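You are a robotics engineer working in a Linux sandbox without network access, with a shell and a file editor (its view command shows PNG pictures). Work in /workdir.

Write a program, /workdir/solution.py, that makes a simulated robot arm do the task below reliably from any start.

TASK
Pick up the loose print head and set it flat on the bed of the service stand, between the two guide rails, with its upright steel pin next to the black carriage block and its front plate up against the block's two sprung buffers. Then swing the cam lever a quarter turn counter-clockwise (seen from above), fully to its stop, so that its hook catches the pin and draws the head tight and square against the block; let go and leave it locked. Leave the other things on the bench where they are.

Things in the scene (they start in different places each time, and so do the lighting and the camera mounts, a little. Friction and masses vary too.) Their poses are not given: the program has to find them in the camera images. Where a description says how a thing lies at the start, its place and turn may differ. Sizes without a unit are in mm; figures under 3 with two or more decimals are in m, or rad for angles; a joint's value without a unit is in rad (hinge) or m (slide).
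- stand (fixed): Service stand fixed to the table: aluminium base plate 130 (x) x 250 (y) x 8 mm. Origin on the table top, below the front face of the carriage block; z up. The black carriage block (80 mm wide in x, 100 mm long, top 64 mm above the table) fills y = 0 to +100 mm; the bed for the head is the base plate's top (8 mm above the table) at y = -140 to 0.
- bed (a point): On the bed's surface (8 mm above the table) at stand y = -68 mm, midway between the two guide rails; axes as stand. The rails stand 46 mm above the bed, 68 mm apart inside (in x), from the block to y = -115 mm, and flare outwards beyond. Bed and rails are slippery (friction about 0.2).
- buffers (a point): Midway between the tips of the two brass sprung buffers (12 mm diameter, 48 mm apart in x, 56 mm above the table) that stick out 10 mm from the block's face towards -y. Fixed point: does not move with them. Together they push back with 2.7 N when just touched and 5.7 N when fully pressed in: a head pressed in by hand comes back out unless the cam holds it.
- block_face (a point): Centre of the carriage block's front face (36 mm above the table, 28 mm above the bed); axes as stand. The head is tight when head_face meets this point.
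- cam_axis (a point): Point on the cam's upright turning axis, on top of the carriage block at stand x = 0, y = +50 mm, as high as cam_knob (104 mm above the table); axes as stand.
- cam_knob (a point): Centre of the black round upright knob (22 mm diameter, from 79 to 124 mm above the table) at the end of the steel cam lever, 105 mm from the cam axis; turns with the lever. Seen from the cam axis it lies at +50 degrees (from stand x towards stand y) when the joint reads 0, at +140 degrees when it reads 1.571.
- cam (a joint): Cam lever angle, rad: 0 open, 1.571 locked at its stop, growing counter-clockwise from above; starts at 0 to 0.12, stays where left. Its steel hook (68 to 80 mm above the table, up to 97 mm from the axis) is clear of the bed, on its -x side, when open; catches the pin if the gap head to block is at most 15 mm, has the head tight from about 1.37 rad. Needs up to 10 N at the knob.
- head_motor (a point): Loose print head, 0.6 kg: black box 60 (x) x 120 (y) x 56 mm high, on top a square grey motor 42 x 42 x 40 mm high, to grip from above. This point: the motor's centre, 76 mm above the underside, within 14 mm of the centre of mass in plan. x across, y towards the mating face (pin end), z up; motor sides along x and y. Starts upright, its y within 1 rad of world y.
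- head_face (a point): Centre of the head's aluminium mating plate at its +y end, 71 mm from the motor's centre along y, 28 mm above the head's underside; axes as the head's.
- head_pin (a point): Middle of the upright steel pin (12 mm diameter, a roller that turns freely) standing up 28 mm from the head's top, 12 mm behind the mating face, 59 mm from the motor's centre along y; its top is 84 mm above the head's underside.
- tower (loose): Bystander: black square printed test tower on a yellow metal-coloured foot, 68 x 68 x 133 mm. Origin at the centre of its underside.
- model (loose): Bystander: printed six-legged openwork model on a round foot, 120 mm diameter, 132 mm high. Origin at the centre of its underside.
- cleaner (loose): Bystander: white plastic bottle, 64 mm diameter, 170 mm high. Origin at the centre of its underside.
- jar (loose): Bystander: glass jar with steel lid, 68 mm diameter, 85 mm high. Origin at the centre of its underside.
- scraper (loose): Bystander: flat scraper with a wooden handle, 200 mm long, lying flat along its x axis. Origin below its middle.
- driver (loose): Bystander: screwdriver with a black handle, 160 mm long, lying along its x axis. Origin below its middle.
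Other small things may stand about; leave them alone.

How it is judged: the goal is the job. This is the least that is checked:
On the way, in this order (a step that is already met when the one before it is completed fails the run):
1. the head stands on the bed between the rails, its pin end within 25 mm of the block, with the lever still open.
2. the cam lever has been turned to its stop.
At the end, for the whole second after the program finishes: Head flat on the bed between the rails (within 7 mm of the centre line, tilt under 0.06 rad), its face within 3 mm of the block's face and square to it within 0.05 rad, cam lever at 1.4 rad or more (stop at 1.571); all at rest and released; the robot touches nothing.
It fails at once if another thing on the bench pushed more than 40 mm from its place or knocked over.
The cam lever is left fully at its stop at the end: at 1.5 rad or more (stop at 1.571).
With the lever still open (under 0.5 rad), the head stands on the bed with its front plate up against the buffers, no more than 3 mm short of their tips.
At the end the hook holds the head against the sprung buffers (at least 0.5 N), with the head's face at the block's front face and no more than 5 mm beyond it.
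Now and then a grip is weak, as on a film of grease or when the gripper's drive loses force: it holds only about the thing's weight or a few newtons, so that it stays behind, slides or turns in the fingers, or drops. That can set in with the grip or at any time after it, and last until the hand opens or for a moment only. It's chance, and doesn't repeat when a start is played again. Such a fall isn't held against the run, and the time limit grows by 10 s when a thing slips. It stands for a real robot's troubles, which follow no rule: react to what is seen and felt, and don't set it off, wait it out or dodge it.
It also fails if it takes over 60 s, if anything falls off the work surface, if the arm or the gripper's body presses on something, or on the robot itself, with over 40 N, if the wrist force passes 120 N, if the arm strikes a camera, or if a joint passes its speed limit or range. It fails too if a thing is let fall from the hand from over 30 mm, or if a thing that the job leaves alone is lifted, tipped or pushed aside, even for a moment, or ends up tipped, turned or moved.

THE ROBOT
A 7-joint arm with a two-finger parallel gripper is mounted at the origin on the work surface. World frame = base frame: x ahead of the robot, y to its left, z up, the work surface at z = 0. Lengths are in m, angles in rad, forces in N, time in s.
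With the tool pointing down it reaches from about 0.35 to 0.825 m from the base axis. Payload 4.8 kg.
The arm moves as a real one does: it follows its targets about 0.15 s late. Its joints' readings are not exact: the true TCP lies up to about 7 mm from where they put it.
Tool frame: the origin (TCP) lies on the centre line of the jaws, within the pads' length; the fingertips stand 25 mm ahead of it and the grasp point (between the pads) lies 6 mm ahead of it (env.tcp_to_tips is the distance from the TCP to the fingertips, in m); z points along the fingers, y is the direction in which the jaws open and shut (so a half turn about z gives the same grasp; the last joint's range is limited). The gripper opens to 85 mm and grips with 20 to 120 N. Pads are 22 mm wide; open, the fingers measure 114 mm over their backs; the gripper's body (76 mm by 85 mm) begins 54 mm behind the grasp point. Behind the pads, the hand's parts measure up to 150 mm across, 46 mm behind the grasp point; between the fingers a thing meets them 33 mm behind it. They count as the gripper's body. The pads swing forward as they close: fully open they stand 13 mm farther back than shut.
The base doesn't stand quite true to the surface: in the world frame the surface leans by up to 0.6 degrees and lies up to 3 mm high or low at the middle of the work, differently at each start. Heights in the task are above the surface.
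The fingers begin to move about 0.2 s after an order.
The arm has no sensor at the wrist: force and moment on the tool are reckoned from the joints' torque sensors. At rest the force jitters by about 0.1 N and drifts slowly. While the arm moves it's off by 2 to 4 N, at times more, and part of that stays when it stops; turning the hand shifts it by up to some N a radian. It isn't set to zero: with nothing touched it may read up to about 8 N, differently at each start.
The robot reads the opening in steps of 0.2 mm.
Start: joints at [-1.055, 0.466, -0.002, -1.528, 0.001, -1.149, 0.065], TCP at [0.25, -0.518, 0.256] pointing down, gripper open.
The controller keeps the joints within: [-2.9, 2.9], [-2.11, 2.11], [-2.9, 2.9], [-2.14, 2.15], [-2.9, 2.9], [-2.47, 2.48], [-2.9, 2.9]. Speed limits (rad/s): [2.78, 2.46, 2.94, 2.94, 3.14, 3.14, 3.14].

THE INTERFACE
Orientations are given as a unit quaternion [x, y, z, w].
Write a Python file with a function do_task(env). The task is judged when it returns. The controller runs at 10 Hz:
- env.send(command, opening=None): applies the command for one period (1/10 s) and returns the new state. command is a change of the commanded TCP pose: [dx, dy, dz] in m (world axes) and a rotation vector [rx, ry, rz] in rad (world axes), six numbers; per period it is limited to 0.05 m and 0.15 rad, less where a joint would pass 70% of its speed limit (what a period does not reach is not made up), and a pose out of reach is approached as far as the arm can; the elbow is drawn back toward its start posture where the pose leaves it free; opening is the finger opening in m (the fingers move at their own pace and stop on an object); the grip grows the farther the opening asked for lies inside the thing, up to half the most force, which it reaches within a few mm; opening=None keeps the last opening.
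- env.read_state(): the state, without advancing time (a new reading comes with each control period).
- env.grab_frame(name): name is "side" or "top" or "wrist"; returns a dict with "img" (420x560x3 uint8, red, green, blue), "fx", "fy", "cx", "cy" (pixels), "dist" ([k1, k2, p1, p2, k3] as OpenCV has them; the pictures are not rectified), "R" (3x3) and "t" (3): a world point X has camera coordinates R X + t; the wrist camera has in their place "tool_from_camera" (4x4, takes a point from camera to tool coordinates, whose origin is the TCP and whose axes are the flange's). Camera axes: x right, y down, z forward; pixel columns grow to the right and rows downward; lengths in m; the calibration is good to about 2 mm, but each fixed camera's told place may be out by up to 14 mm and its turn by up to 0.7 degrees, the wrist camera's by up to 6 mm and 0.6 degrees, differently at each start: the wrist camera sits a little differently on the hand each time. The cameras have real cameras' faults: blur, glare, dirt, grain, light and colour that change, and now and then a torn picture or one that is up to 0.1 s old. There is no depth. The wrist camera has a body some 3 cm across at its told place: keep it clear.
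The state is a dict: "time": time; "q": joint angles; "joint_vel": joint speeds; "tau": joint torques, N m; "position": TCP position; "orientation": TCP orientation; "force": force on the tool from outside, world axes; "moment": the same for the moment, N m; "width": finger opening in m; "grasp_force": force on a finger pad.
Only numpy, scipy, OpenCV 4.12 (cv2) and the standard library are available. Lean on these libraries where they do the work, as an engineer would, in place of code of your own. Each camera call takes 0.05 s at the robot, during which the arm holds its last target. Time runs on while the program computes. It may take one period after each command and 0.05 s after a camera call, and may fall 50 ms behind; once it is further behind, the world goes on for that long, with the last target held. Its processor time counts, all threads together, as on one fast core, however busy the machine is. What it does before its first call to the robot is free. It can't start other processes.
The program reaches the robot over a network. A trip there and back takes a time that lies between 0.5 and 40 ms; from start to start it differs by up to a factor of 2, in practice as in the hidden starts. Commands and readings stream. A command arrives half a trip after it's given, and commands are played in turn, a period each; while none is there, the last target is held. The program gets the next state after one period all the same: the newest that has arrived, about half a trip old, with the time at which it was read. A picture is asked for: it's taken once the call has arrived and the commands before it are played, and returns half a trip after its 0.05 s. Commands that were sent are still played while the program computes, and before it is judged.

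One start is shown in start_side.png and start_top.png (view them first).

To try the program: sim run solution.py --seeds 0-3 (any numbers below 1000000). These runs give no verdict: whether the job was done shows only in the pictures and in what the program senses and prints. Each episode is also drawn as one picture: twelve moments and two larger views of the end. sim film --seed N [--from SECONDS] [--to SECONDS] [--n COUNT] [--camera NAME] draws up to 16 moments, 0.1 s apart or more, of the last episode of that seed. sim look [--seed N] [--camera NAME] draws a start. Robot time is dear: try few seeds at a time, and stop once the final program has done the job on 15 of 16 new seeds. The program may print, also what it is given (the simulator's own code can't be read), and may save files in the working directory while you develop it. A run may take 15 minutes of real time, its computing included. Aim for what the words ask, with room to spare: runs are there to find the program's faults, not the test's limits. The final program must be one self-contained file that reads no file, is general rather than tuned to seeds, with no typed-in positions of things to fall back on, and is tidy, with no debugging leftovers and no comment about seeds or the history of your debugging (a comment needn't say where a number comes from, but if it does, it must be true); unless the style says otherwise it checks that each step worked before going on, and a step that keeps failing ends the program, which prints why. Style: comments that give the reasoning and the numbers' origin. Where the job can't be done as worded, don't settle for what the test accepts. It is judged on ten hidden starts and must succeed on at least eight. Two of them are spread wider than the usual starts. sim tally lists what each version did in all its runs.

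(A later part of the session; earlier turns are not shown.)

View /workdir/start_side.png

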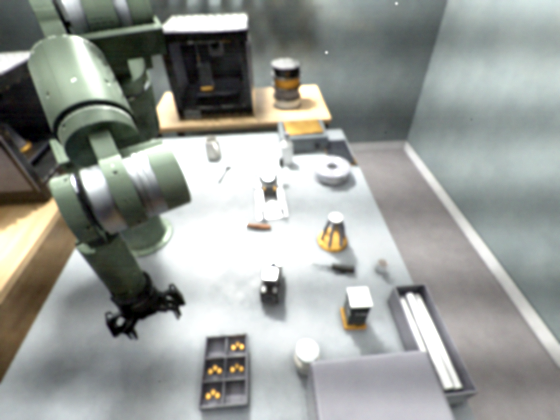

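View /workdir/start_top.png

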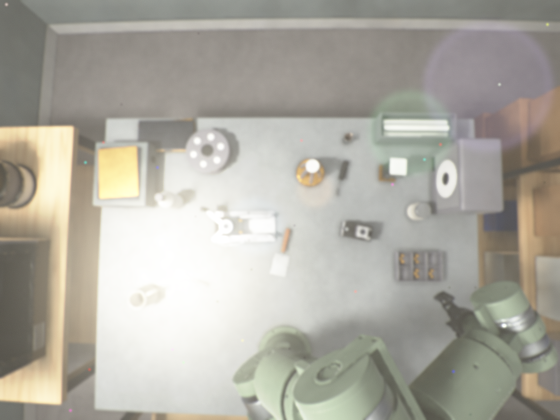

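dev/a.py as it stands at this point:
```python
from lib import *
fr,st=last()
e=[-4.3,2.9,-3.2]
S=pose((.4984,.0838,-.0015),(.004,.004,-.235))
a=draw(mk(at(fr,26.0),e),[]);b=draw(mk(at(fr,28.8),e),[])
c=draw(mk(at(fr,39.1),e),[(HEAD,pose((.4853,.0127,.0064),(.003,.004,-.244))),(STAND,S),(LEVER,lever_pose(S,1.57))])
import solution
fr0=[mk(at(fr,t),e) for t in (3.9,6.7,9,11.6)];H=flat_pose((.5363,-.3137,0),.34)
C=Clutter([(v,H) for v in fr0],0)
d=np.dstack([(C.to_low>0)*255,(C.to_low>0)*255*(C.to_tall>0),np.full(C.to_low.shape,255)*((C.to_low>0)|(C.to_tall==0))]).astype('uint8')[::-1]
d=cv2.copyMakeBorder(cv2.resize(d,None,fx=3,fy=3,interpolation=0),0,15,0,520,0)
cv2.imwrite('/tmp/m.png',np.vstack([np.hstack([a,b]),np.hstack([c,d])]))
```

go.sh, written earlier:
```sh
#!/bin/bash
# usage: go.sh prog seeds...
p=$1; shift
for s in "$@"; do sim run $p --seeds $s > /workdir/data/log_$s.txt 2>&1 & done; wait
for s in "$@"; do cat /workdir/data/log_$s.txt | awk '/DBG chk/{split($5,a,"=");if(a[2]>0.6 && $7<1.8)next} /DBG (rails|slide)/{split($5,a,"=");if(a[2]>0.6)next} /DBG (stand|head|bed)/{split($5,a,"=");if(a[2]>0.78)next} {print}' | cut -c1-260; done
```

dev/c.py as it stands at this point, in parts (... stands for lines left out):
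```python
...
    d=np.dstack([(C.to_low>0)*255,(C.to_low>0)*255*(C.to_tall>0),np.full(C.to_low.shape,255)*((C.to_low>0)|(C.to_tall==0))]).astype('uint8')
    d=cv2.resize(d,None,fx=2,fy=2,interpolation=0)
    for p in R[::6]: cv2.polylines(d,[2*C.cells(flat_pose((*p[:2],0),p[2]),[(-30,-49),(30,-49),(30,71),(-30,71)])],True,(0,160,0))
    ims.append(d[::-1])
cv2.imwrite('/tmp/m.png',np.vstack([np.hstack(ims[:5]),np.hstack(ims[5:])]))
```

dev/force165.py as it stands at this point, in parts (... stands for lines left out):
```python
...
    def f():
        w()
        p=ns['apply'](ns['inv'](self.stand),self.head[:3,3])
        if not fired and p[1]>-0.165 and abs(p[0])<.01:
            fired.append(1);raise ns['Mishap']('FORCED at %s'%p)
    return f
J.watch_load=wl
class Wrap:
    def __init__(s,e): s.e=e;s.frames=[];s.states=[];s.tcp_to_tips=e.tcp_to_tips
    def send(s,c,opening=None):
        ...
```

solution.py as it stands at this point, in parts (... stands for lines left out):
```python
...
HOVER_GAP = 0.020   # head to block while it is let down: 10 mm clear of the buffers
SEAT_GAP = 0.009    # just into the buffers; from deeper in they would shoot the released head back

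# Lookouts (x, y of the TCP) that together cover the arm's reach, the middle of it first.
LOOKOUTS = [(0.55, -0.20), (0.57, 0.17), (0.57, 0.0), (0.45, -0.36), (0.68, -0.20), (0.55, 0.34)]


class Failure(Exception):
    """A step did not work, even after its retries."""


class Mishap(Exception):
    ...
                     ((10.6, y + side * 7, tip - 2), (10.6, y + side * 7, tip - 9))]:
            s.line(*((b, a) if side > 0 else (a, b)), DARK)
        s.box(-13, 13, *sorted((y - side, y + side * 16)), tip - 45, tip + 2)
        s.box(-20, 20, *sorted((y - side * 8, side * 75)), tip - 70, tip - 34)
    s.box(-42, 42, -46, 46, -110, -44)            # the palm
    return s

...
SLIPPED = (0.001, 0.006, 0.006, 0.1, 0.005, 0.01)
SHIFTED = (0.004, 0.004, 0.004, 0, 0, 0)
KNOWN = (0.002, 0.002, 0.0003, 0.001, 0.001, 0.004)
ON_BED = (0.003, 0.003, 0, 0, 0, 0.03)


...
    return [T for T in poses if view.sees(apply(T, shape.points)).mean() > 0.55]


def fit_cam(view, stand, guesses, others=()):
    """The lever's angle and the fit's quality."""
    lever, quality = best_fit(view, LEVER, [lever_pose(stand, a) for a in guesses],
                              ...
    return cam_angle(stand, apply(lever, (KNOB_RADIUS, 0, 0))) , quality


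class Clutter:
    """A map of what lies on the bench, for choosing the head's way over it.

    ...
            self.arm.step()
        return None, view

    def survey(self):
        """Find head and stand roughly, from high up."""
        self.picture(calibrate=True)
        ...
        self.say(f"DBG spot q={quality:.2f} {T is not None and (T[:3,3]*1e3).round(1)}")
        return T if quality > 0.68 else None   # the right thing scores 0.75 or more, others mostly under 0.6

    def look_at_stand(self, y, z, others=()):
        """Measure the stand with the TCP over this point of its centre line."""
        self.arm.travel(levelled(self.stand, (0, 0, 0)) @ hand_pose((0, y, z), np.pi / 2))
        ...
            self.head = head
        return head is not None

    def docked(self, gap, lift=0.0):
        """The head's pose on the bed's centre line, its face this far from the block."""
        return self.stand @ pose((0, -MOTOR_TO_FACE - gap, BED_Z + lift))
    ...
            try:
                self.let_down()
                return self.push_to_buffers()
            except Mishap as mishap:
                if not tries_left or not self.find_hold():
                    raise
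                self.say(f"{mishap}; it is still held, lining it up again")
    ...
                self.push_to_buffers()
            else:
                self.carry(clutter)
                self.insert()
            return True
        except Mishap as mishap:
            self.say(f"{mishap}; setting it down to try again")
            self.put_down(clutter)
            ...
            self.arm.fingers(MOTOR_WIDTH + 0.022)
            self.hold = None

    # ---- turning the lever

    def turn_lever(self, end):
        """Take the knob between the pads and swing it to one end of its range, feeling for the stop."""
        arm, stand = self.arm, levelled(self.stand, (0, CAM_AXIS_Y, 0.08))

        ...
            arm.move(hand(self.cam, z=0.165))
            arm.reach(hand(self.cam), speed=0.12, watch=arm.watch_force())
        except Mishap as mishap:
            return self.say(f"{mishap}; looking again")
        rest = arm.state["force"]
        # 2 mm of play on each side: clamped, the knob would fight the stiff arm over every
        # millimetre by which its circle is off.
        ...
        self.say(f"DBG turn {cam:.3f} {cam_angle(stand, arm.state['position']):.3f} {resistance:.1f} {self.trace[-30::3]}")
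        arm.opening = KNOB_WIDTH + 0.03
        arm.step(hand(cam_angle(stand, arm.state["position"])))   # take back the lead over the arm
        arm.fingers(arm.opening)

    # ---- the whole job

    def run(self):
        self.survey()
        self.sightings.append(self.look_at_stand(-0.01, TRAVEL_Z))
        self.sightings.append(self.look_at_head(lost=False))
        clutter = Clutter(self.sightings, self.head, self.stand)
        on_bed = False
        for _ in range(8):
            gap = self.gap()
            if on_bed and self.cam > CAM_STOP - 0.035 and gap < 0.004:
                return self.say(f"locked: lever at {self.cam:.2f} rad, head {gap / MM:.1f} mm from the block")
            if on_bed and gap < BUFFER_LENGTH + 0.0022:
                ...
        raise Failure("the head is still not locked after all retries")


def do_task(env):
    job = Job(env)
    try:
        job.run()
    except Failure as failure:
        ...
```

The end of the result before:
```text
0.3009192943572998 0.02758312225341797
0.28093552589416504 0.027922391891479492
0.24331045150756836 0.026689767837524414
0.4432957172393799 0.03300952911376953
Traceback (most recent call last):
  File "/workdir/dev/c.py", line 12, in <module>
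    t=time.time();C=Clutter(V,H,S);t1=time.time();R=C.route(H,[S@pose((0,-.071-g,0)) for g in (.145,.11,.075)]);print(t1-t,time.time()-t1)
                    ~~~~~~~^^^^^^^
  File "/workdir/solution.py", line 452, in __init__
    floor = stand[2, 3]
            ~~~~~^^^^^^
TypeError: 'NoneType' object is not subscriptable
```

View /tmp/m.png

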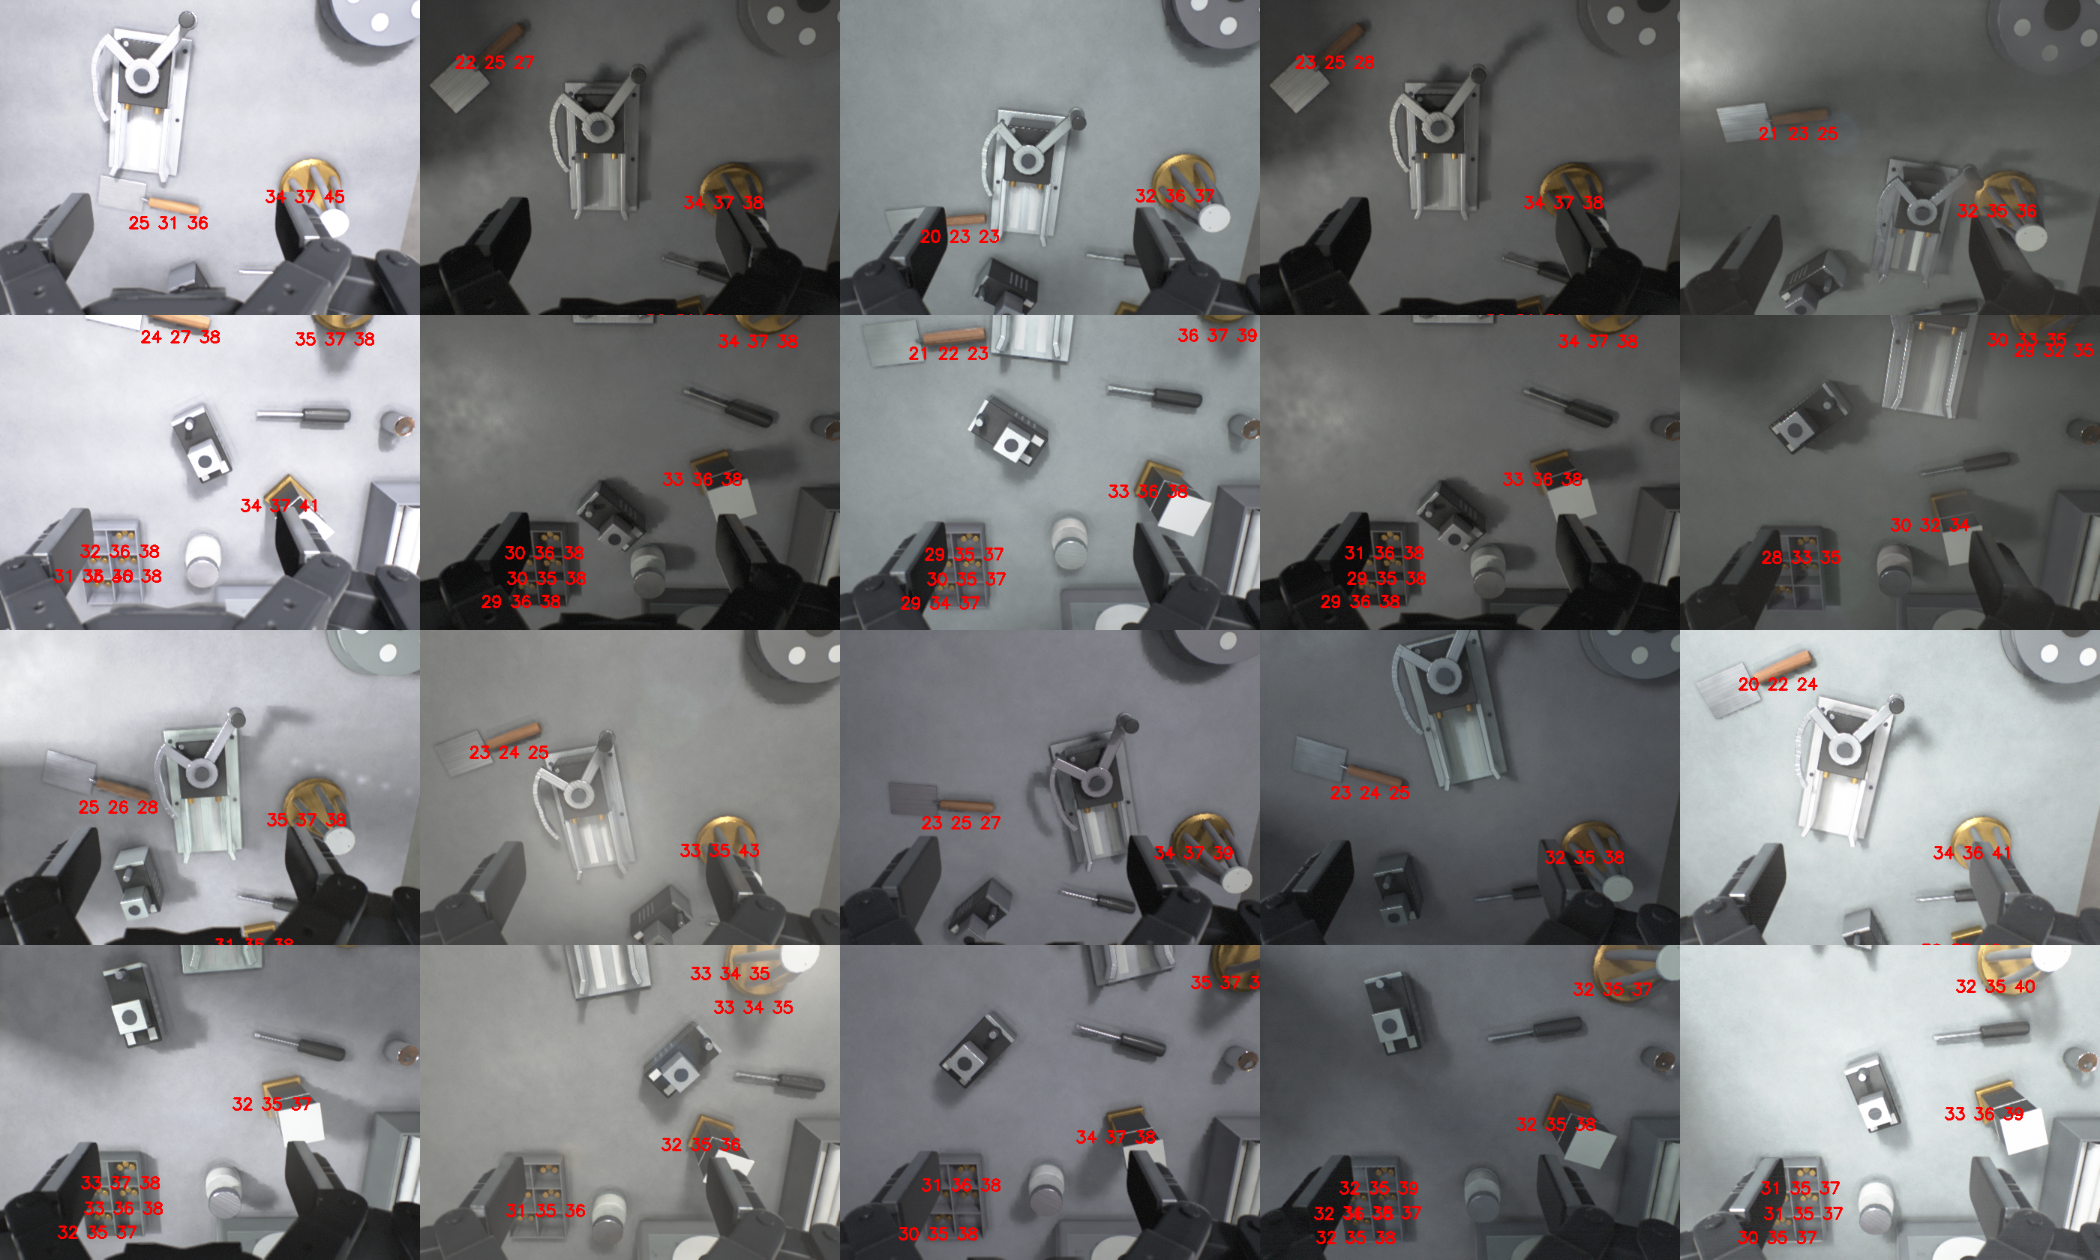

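```bash
cd /workdir; python3 - <<'E'
s=open('solution.py').read()
s=s.replace("s.box(-42, 42, -46, 46, -110, -44)            # the palm","s.box(-24, 24, -46, 46, -110, -54)            # the palm").replace("s.box(-20, 20, *sorted((y - side * 8, side * 75)), tip - 70, tip - 34)","s.box(-20, 20, *sorted((y - side * 8, side * 75)), tip - 70, tip - 38)")
open('solution.py','w').write(s)
s=open('dev/c.py').read()
s=s.replace("    ims.append(d[::-1])","""    v=V[1];uu,vv=np.meshgrid(np.arange(0,560,2),np.arange(0,420,2));r=np.c_[uu.ravel(),vv.ravel(),np.ones(uu.size)]@inv(v.P[:,:3]).T
    m=v.sees(v.eye+r*.4).reshape(uu.shape);o=cv2.convertScaleAbs(v.colour[::2,::2,::-1],alpha=150/np.median(v.colour)).copy();o[~m,2]=200
    ims.append(np.vstack([d[::-1],cv2.resize(o,(400,300))]))""")
open('dev/c.py','w').write(s)
E
python3 dev/c.py
```

View /tmp/m.png

```text
0.3943326473236084 0.04835057258605957
0.32311367988586426 0.044385433197021484
0.3500845432281494 0.04504036903381348
0.5392835140228271 0.04998517036437988
0.35227298736572266 0.04893994331359863
0.3613119125366211 0.04687952995300293
0.350785493850708 0.04778265953063965
0.28430604934692383 0.02703094482421875
0.24731707572937012 0.026804208755493164
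0.3767814636230469 0.048694610595703125
```

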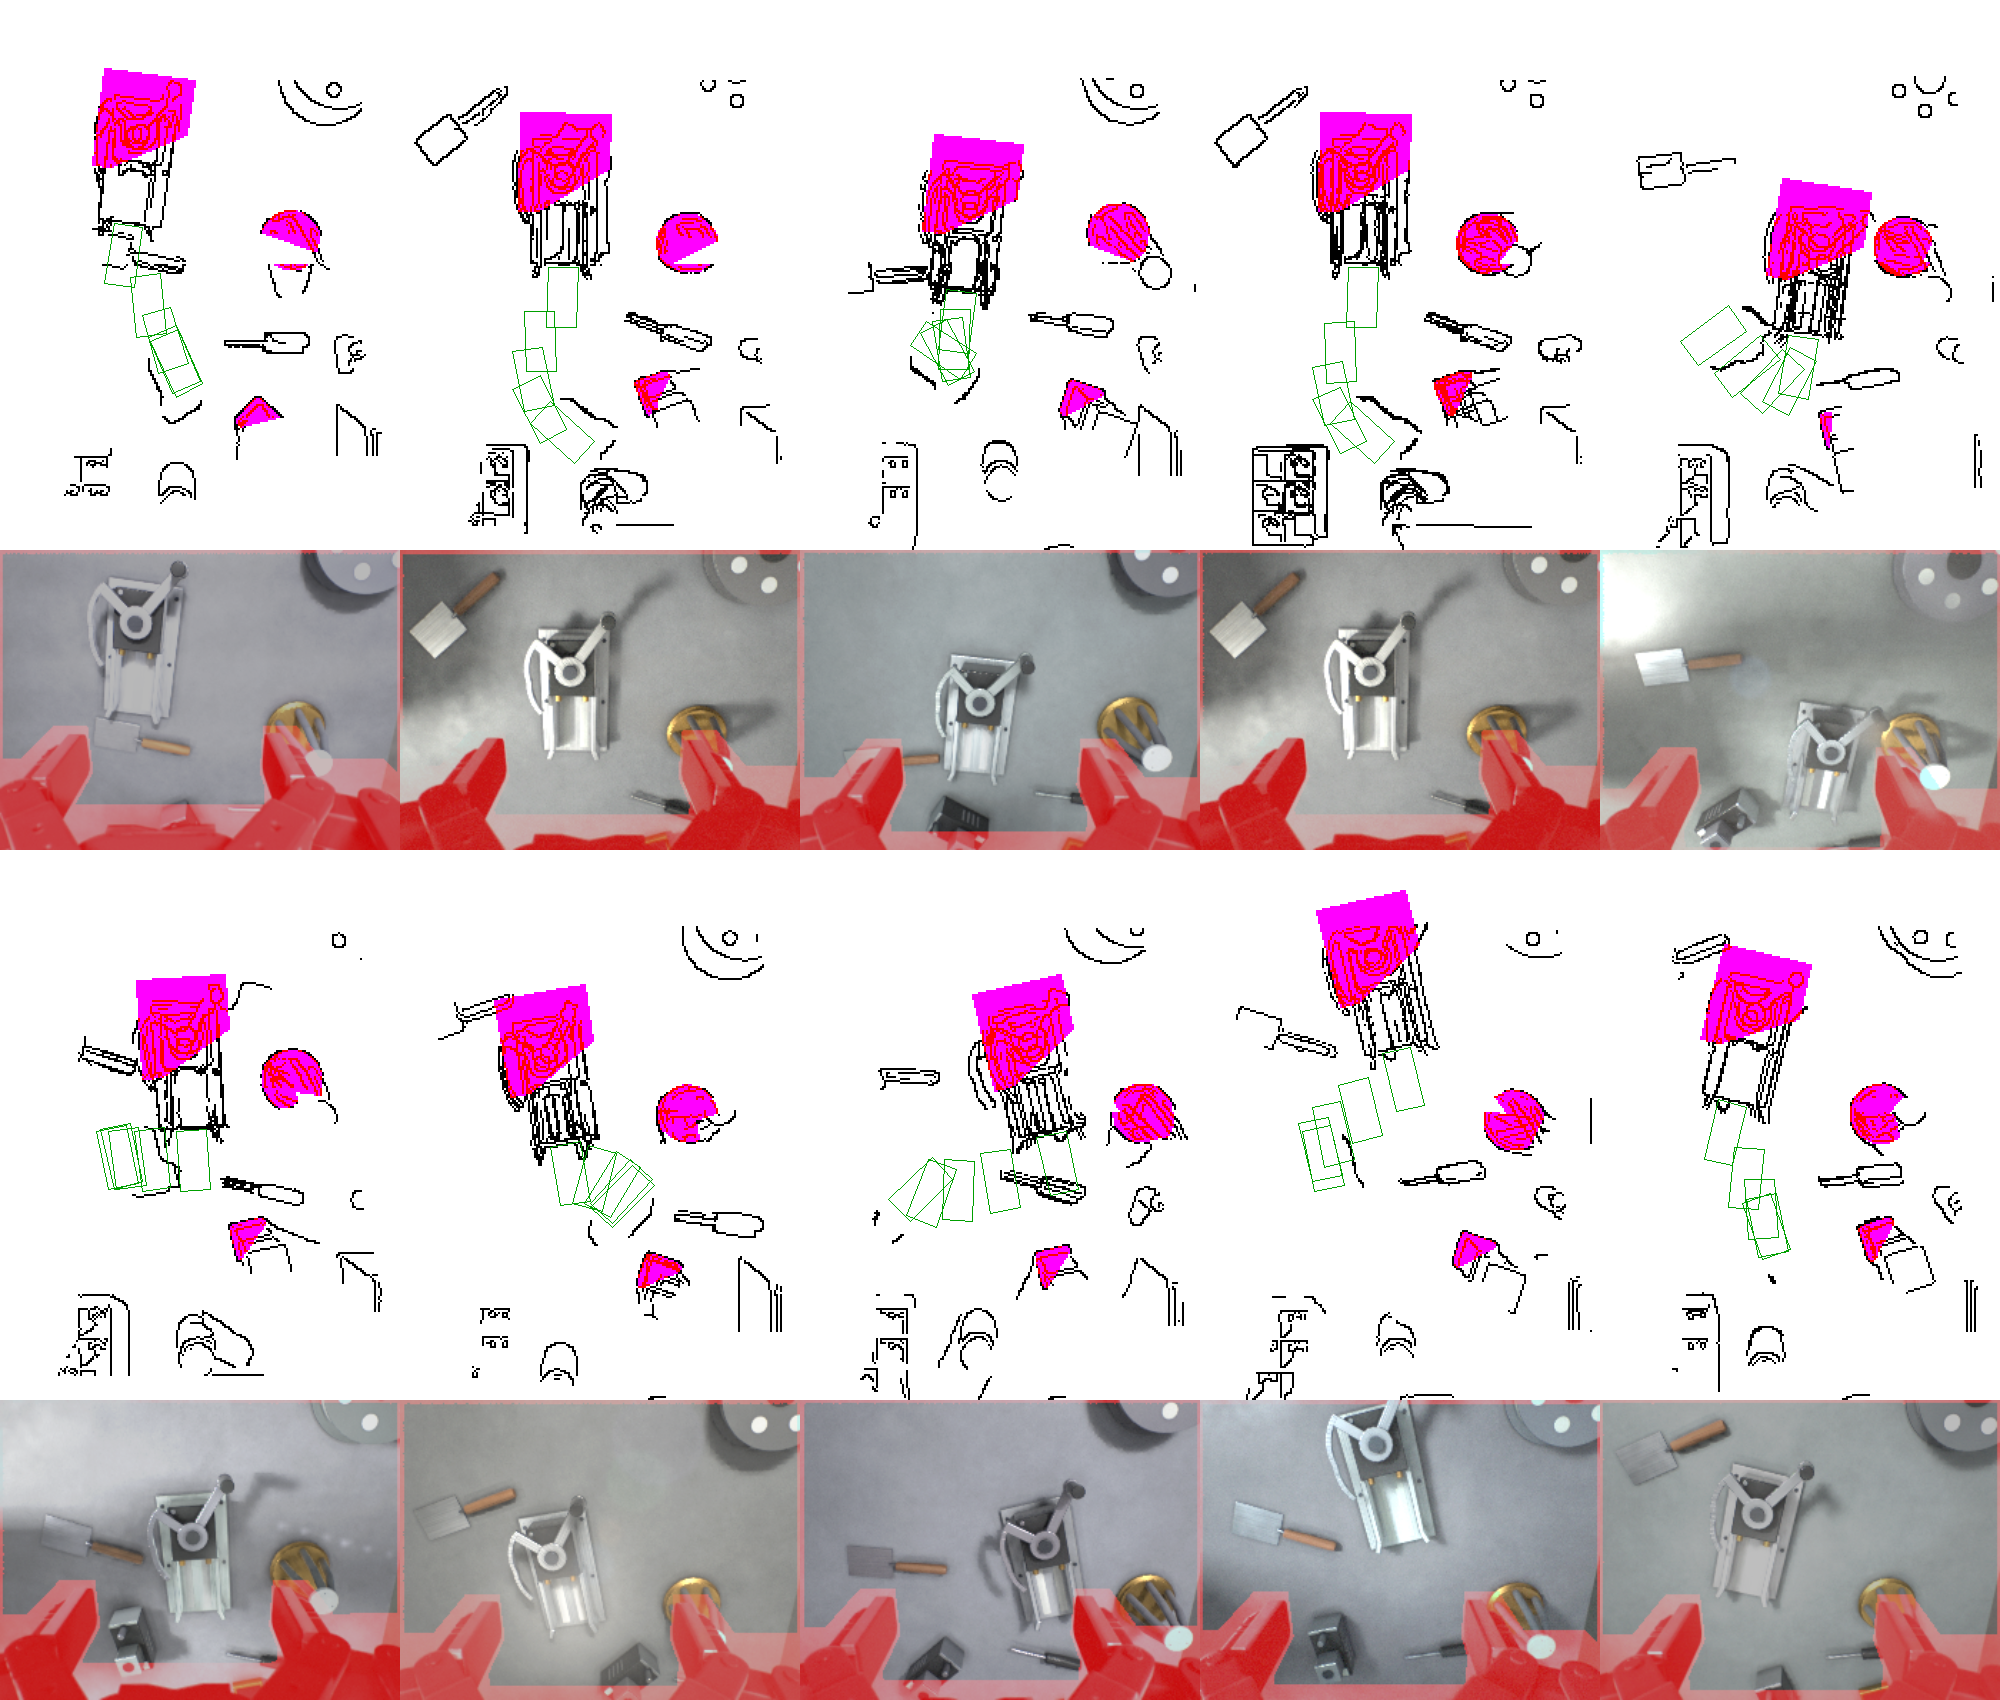

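```bash
cd /workdir; python3 - <<'E'
s=open('solution.py').read()
def rep(a,b):
    global s
    assert s.count(a)==1,(s.count(a),a)
    s=s.replace(a,b)
def block(a,b,new):
    global s
    i=s.index(a);j=s.index(b,i);s=s[:i]+new+s[j:]
block("# Lookouts","\n\nclass Failure",'''# Lookouts (x, y of the TCP) that together cover the arm's reach. The head is sought on the
# right first and the stand on the left first, but every picture is searched for both.
LOOKOUTS = [(0.55, -0.20), (0.45, -0.36), (0.68, -0.22), (0.57, 0.0), (0.55, 0.36), (0.57, 0.19)]
''')
block("    def survey(self)","    def spot(",'''    def look(self, place, what, method, least):
        """Measure from a place or, as glare depends on the viewpoint, from beside it."""
        for shift in ((0, 0, 0), (-0.04, 0, 0.03), (0.03, -0.03, 0.03)):
            if norm(difference(self.arm.goal, place)[0] + shift) > MM:
                self.arm.travel(pose(shift) @ place)
            T, view = self.measure(what, method, least, tries=4)
            if T is not None:
                return T, view
        raise Failure(f"{what} cannot be made out")

    def survey(self):
        """Find head and stand roughly, from high up."""
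        self.picture(calibrate=True)
        lookouts = list(LOOKOUTS)
        while self.head is None or self.stand is None:
            if not lookouts:
                raise Failure(f"the {'head' if self.head is None else 'stand'} is nowhere to be seen")
            seeking_head = self.head is None
            self.arm.travel(hand_pose((*lookouts.pop(0 if seeking_head else -1), LOOKOUT_Z), np.pi / 2))
            for _ in range(2):   # the first picture may be torn
                view = self.picture(calibrate=True)
                if self.head is None:
                    self.head = self.spot(view, HEAD, np.arange(-1.5, 1.51, 0.075))
                if self.stand is None:
                    self.stand = self.spot(view, STAND, np.arange(-1.0, 1.01, 0.05))
                if (self.head if seeking_head else self.stand) is not None:
                    break
            self.sightings.append(view)
        self.say(f"DBG mount {np.round(np.array(self.mount_errors)*1e3,1).tolist()}")

''')
block("    def look_at_stand","    def docked(",'''    def over_stand(self, y, z):
        return levelled(self.stand, (0, 0, 0)) @ hand_pose((0, y, z), np.pi / 2)

    def look_at_stand(self, place, others=()):
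        def method(view):
            # The stand has many parallel edges; a search keeps the fit from taking the wrong ones.
            guesses = search(view, STAND, self.stand[:3, 3], 0.015, [yaw_of(self.stand)], 1)
            return best_fit(view, STAND, [*guesses, self.stand], STANDING,
                            [(LEVER, lever_pose(self.stand, self.cam)), *others])

        self.stand, view = self.look(place, "the stand", method, 0.5)
        return view

    def look_at_head(self, height=TRAVEL_Z, span=0.018, turn=0.075):
        """Measure the head from above, within this span and turn of where it was last seen."""
        def method(view):
            yaws = yaw_of(self.head) + np.arange(-turn, turn + 0.01, 0.075)
            guesses = search(view, HEAD, (*self.head[:2, 3], self.stand[2, 3]), span, yaws, 3)
            others = [(STAND, self.stand)]
            upright = best_fit(view, HEAD, [*guesses, self.head], STANDING, others)
            if upright[1] > 0.8:
                return upright
            # After a fall it may lie askew, one end on the base plate or one side on a rail.
            tilts = [(0, 0, 0), (0.15, 0, 0), (-0.15, 0, 0), (0, 0.2, 0), (0, -0.2, 0)]
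            guesses = [upright[0] @ pose(MOTOR, tilt) @ pose(-np.array(MOTOR)) for tilt in tilts]
            askew = best_fit(view, HEAD, guesses, ASKEW, others, (10, 5, 3, 2))
            return askew if askew[1] > upright[1] + 0.06 else upright

        place = hand_pose((*self.head[:2, 3], height), yaw_of(self.head) + np.pi / 2)
        self.head, view = self.look(place, "the head", method, 0.55)
        return view

    def find_head_again(self):
        """After a mishap: search widely from higher up, then measure from the usual height."""
        self.head = flat_pose((*self.head[:2, 3], self.stand[2, 3]), yaw_of(self.head))
        self.look_at_head(0.26, 0.12, 0.9)
        self.look_at_head()

    def look_at_both(self):
        """Measure stand, lever and the head on the bed, all from one place."""
        place = self.over_stand(0.06, 0.24)   # the knob and the head's motor are both just in view
        self.look_at_stand(place, [(HEAD, self.head)])

        def lever_method(view):
            def best_of(cams):
                return best_fit(view, LEVER, [lever_pose(self.stand, a) for a in cams], HINGED, (), (10, 4, 2))
            near = best_of(self.cam + np.array([0, -0.12, 0.12]))
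            return near if near[1] > 0.55 else best_of(np.arange(0, 1.61, 0.1))

        def head_method(view):
            return best_fit(view, HEAD, [self.docked(gap) for gap in (0, 0.005, 0.01, 0.015, 0.02, 0.03)],
                            ON_BED, [(STAND, self.stand), (LEVER, lever)])

        lever, _ = self.look(self.arm.goal, "the lever", lever_method, 0.42)
        self.cam = cam_angle(self.stand, apply(lever, (KNOB_RADIUS, 0, 0)))
        self.head, _ = self.look(self.arm.goal, "the head on the bed", head_method, 0.55)

''')
block("def fit_cam(","class Clutter","")
rep("ON_BED = (","HINGED = (0.0005, 0.0005, 0, 0, 0, 0.1)\nON_BED = (")
block("        except Mishap as mishap:\n            self.say(f\"{mishap}; setting","    # ---- turning",'''        except (Mishap, Failure) as trouble:
            self.say(f"{trouble}; setting the head down")
            self.put_down(clutter)
            done = False
        self.arm.fingers(MOTOR_WIDTH + 0.022)
        self.hold = None
        return done

''')
rep("                self.insert()\n            return True\n","                self.insert()\n            done = True\n")
rep('''to one end of its range, feeling for the stop."""''','''to one end of its range.

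        Says whether the stop was felt there.
        """''')
rep('''            return self.say(f"{mishap}; looking again")''','''            self.say(f"{mishap}; looking again")
            return False''')
rep("        arm.fingers(arm.opening)\n","        arm.fingers(arm.opening)\n        return near_stop and resistance > 16\n")
block("    def run(self)","\n\ndef do_task",'''    def run(self):
        self.survey()
        self.sightings.append(self.look_at_stand(self.over_stand(-0.01, TRAVEL_Z)))
        self.sightings.append(self.look_at_head())
        clutter = Clutter(self.sightings, self.head, self.stand)
        for _ in range(4):
            while_seating = self.seat(clutter)
        raise Failure("the head is still not locked after all retries")
''')
block("    def run(self)","\n\ndef do_task",'''    def seat(self, clutter):
        """Get the head standing against the buffers, released, and see that it does."""
        for _ in range(4):
            if not self.dock_head(clutter):
                self.find_head_again()
                continue
            self.look_at_both()
            self.say(f"the head stands {self.gap() / MM:.1f} mm from the block")
            if self.gap() < BUFFER_LENGTH + GAP_SLACK:
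                return
            self.look_at_head()
        raise Failure("the head cannot be set against the buffers")

    def lock(self):
        """Swing the lever to its stop and see that it holds the head. False if the hook missed the pin."""
        for _ in range(3):
            if self.turn_lever(CAM_STOP) and self.arm.state["time"] > 55:
                self.arm.move(at_height(self.arm.goal, 0.14))
                self.say("the lever was felt at its stop; no time is left for a last look")
                return True
            self.look_at_both()
            self.say(f"the lever is at {self.cam:.2f} rad, the head {self.gap() / MM:.1f} mm from the block")
            # Only the hook can keep the head this far into the buffers.
            if self.cam > CAM_STOP - 0.035 and self.gap() < GAP_SLACK + 0.001:
                return True
            if self.gap() > BUFFER_LENGTH + GAP_SLACK:
                return False
        raise Failure("the lever does not go to its stop with the head tight")

    def run(self):
        self.survey()
        self.sightings.append(self.look_at_stand(self.over_stand(-0.01, TRAVEL_Z)))
        self.sightings.append(self.look_at_head())
        clutter = Clutter(self.sightings, self.head, self.stand)
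        for _ in range(2):
            self.seat(clutter)
            if self.lock():
                return self.say("locked")
            self.say("the hook has missed the pin; opening the lever")
            self.turn_lever(0.0)
            self.look_at_head()
        raise Failure("the hook does not catch the pin")
''')
rep("\n# Lookouts","GAP_SLACK = 0.0025  # the slanted view from over the lever reads the gap up to 2 mm too wide\n\n# Lookouts")
open('solution.py','w').write(s)
E
python3 - <<'E'
s=open('/workdir/dev/force165.py').read()
open('/workdir/dev/force_hold.py','w').write(s)
s=s.replace("p[1]>-0.165","p[1]>-0.212").replace("class Wrap","J.find_hold=lambda self:(self.arm.settle(),False)[1]\nclass Wrap").replace("abs(p[0])<.01","abs(p[0])<.01 and p[1]<-.1 and getattr(self,'ins',0)").replace("class Wrap","oi=J.insert\ndef ins(self):\n    self.ins=1;return oi(self)\nJ.insert=ins\nclass Wrap").replace("-0.212","-0.198")
open('/workdir/dev/force_down.py','w').write(s)
E
sed -i 's/DBG (stand|head|bed)\/{split($5/DBG the (stand|head) q\/{split($6/' dev/go.sh
dev/go.sh dev/force_hold.py 24 & dev/go.sh dev/force_down.py 43 > /tmp/o2; wait; cat /tmp/o2
```

```text
seed 24: ran (42.28 s, 1.62 s of it while the program computed)
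  peaks (forces smoothed over 0.04 s; joint_speed as a share of its limit): {'wrist_N': 39.79, 'joint_speed': 0.42}
  printed:
      3.9 s  DBG spot q=0.97 [ 557.5 -286.3   -1.7]
      3.9 s  DBG spot q=0.25 [ 800.  -328.5    2.4]
      6.6 s  DBG spot q=0.91 [475.9 139.9  -3.7]
      6.6 s  DBG mount [[3.4, -3.4, 0.8], [3.3, -3.3, 0.8], [3.3, -3.3, 0.9]]
     14.0 s  DBG in hand q=0.91 (array([ 557.2, -288.3,   -3.5]), array([ 0.006, -0.001,  0.431]))
     14.2 s  DBG in hand q=0.92 (array([ 557. , -288.2,   -3.5]), array([ 0.006, -0.001,  0.43 ]))
     14.2 s  DBG hold [ 0.2 -0.5 -1.3] w 41.4 gf 60
     14.2 s  DBG route [[0.557, -0.288, 0.431], [0.547, -0.27, 0.367], [0.51, -0.199, 0.177], [0.447, -0.075, -0.139]] [[0.0, 0.0, 0.0, 0.0, 0.0, 0.02, 0.04, 0.33, 0.62], [0.09, 0.09, 0.1, 0.12, 0.14, 0.17, 0.21, 0.17, 0.11]] h 0.093
     19.1 s  DBG refit q=0.80 (array([457.6,  12.6,  76.7]), array([ 0.008, -0.001, -0.139]))
     19.4 s  DBG refit q=0.80 (array([457.7,  12.4,  76.7]), array([ 0.007, -0.001, -0.139]))
     19.4 s  DBG new hold [ 0.2 -0.1 -1.1] 0.007
     19.4 s  FORCED at [ 0.00032788 -0.15214032  0.08590598]; it is still held, lining it up again
     23.9 s  DBG down False 0.9
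     24.2 s  DBG rails q=0.45 (array([478.2, 138.8,  -2.7]), array([ 0.003, -0.004, -0.139]))
     24.4 s  DBG rails q=0.44 (array([478.2, 138.6,  -2.6]), array([ 0.003, -0.004, -0.139]))
     24.5 s  DBG rails q=0.45 (array([478.2, 138.8,  -2.7]), array([ 0.003, -0.004, -0.139]))
     24.8 s  DBG gap 19.8 x -0.8 F [ 3.8 -1.4 -3. ]
     25.6 s  DBG rails q=0.47 (array([478.2, 139.3,  -2.2]), array([ 0.003, -0.004, -0.139]))
     25.8 s  DBG rails q=0.48 (array([478.2, 139.6,  -2.3]), array([ 0.003, -0.004, -0.139]))
     26.0 s  DBG gap 9.9 x -0.4 F [ 2.6 -5.2 -4.6]
     26.4 s  DBG rails q=0.53 (array([478.1, 139.6,  -1.8]), array([ 0.003, -0.004, -0.14 ]))
     26.6 s  DBG rails q=0.53 (array([478.2, 139.6,  -1.8]), array([ 0.003, -0.004, -0.141]))
     26.8 s  DBG gap 8.7 x -0.3 F [ 2.9 -5.8 -4.6]
     27.8 s  DBG touch True 0.0 F [ 1.3 -9.4 13.8]
     30.4 s  DBG the lever q=0.57 (array([484. , 189.2,  -2.1]), array([ 0.007, -0.006,  0.826]))
     30.6 s  DBG the lever q=0.59 (array([484. , 189.3,  -2.1]), array([ 0.007, -0.006,  0.823]))
     30.6 s  DBG the head on the bed q=1.00 (array([466.5,  58.7,   4.8]), array([ 0.009, -0.002, -0.141]))
     30.8 s  DBG the head on the bed q=0.92 (array([466.3,  58.8,   4.8]), array([ 0.009, -0.002, -0.141]))
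     30.8 s  the head stands 10.7 mm from the block
     37.0 s  DBG turn 1.623 1.593 17.9 [[1.0, -2.0, 1.0], [2.0, -5.0, -1.0], [2.0, -5.0, 1.0], [2.0, -6.0, 0.0], [2.0, -6.0, 0.0], [-3.0, -9.0, -1.0], [-5.0, -9.0, -2.0], [1.0, -7.0, 1.0], [-1.0, -7.0, 0.0], [-1.0, -7.0, -0.0]]
     40.4 s  DBG the lever q=0.59 (array([483.7, 189.3,  -2. ]), array([ 0.001, -0.013,  2.302]))
     40.6 s  DBG the lever q=0.59 (array([483.6, 189.3,  -2. ]), array([ 0.001, -0.013,  2.3  ]))
     40.6 s  DBG the head on the bed q=0.84 (array([470.5,  68.6,   4.8]), array([ 0.01 , -0.003, -0.145]))
     40.9 s  DBG the head on the bed q=0.86 (array([470.6,  68.3,   4.8]), array([ 0.01 , -0.003, -0.149]))
     40.9 s  the lever is at 1.57 rad, the head 0.2 mm from the block
     40.9 s  locked
    /workdir/data/run_225230353.pkl
seed 24 drawn, picture: /workdir/pics/film_19_24.png
1 run
seed 43: stopped at 70.00 s: out of time (70.0 s, 2.67 s of it while the program computed)
  peaks (forces smoothed over 0.04 s; joint_speed as a share of its limit): {'wrist_N': 103.66, 'joint_speed': 0.39}
  printed:
      3.8 s  DBG spot q=0.97 [ 368.2 -246.6   -2.9]
      3.8 s  DBG spot q=0.23 [ 411.4 -506.2   -1.6]
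      6.7 s  DBG spot q=0.92 [578.  116.1  -3. ]
      6.7 s  DBG mount [[3.2, 1.0, -2.1], [3.4, 0.9, -2.1], [3.3, 0.9, -2.2]]
     14.3 s  DBG in hand q=0.81 (array([ 368.9, -249.9,    0.1]), array([ 0.007, -0.007, -0.568]))
     14.4 s  DBG in hand q=0.81 (array([ 369. , -249.9,    0.1]), array([ 0.007, -0.007, -0.567]))
     14.4 s  DBG hold [ 0.2  0.1 -0.8] w 41.4 gf 60
     14.4 s  DBG route [[0.369, -0.25, -0.568], [0.504, -0.226, -0.157], [0.586, -0.175, 0.089], [0.614, -0.098, 0.171]] [[0.0, 0.09, 0.07, 0.0, 0.0, 0.0, 0.0, 0.0, 0.18], [0.28, 0.25, 0.2, 0.16, 0.13, 0.11, 0.12, 0.14, 0.12]] h 0.094
     14.8 s  the hand or its load ran into something; setting the head down
     23.0 s  DBG in hand q=0.81 (array([ 371.4, -251.7,    0. ]), array([ 0.007, -0.013, -0.564]))
     23.2 s  DBG in hand q=0.80 (array([ 371.3, -251.7,    0. ]), array([ 0.007, -0.013, -0.563]))
     23.2 s  DBG hold [ 0.7  0.5 -1.1] w 41.4 gf 60
     23.2 s  DBG route [[0.371, -0.252, -0.564], [0.506, -0.227, -0.482], [0.586, -0.176, -0.237], [0.614, -0.098, 0.171]] [[0.0, 0.09, 0.09, 0.0, 0.0, 0.0, 0.0, 0.0, 0.18], [0.28, 0.23, 0.19, 0.16, 0.14, 0.12, 0.12, 0.14, 0.12]] h 0.094
     28.7 s  FORCED at [ 0.00058409 -0.17880238  0.08867366]; setting the head down
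     42.6 s  DBG in hand q=0.82 (array([606.5, -46.8,   6.2]), array([ 0.108, -0.003,  0.166]))
     42.8 s  DBG in hand q=0.84 (array([606.6, -46.6,   6.2]), array([ 0.109, -0.004,  0.168]))
     42.8 s  DBG hold [-0.3 -0.4 -0.7] w 41.4 gf 61
     43.2 s  DBG chk q=0.80 moved 2.2 gf 76 w 41.1 F [-0.2  2.5 -9.1]
     43.6 s  DBG chk q=0.82 moved 7.9 gf 76 w 41.1 F [ 0.  -0.8 -8.1]
     43.7 s  DBG chk q=0.87 moved 7.6 gf 76 w 41.1 F [ 0.1 -0.8 -8.6]
     43.7 s  DBG chk q=0.77 moved 8.0 gf 76 w 41.1 F [ 0.3 -0.4 -8.6]
     43.7 s  the head slipped in the fingers; setting the head down
     55.8 s  DBG in hand q=0.90 (array([609.3, -50. ,   6.1]), array([ 0.109, -0.005,  0.163]))
     56.0 s  DBG in hand q=0.90 (array([609.3, -49.9,   6.1]), array([ 0.11 , -0.006,  0.164]))
     56.0 s  DBG hold [-0.  -0.1 -0.1] w 41.4 gf 61
     61.5 s  DBG down False 0.3
     62.2 s  DBG slide q=0.59 (array([590.2,  29. ,  11.8]), array([0.029, 0.008, 0.172]))
     62.4 s  DBG slide q=0.59 (array([590.2,  29. ,  11.9]), array([0.029, 0.007, 0.173]))
     62.4 s  DBG gap 18.3 x -1.2 F [-1.2 -0.4 -6.2]
     63.5 s  DBG gap 10.4 x -0.9 F [-0.  -1.4 -8.6]
     64.4 s  DBG gap 9.5 x -0.3 F [-0.1 -4.3 -9.1]
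     65.4 s  DBG touch True 0.4 F [-4.4  2.3 35.8]
     67.9 s  DBG the lever q=0.81 (array([568.1, 165. ,  -2.1]), array([-0.008, -0.008,  1.107]))
     68.0 s  DBG the lever q=0.81 (array([567.8, 164.8,  -2.1]), array([-0.008, -0.008,  1.107]))
     68.1 s  DBG the head on the bed q=1.00 (array([591.2,  34.6,   6.4]), array([-0.003, -0.01 ,  0.169]))
     68.3 s  DBG the head on the bed q=1.00 (array([591.2,  34.6,   6.4]), array([-0.003, -0.01 ,  0.169]))
     68.3 s  the head stands 10.8 mm from the block
    /workdir/data/run_225272493.pkl
seed 43 drawn, picture: /workdir/pics/film_18_43.png
1 run
```

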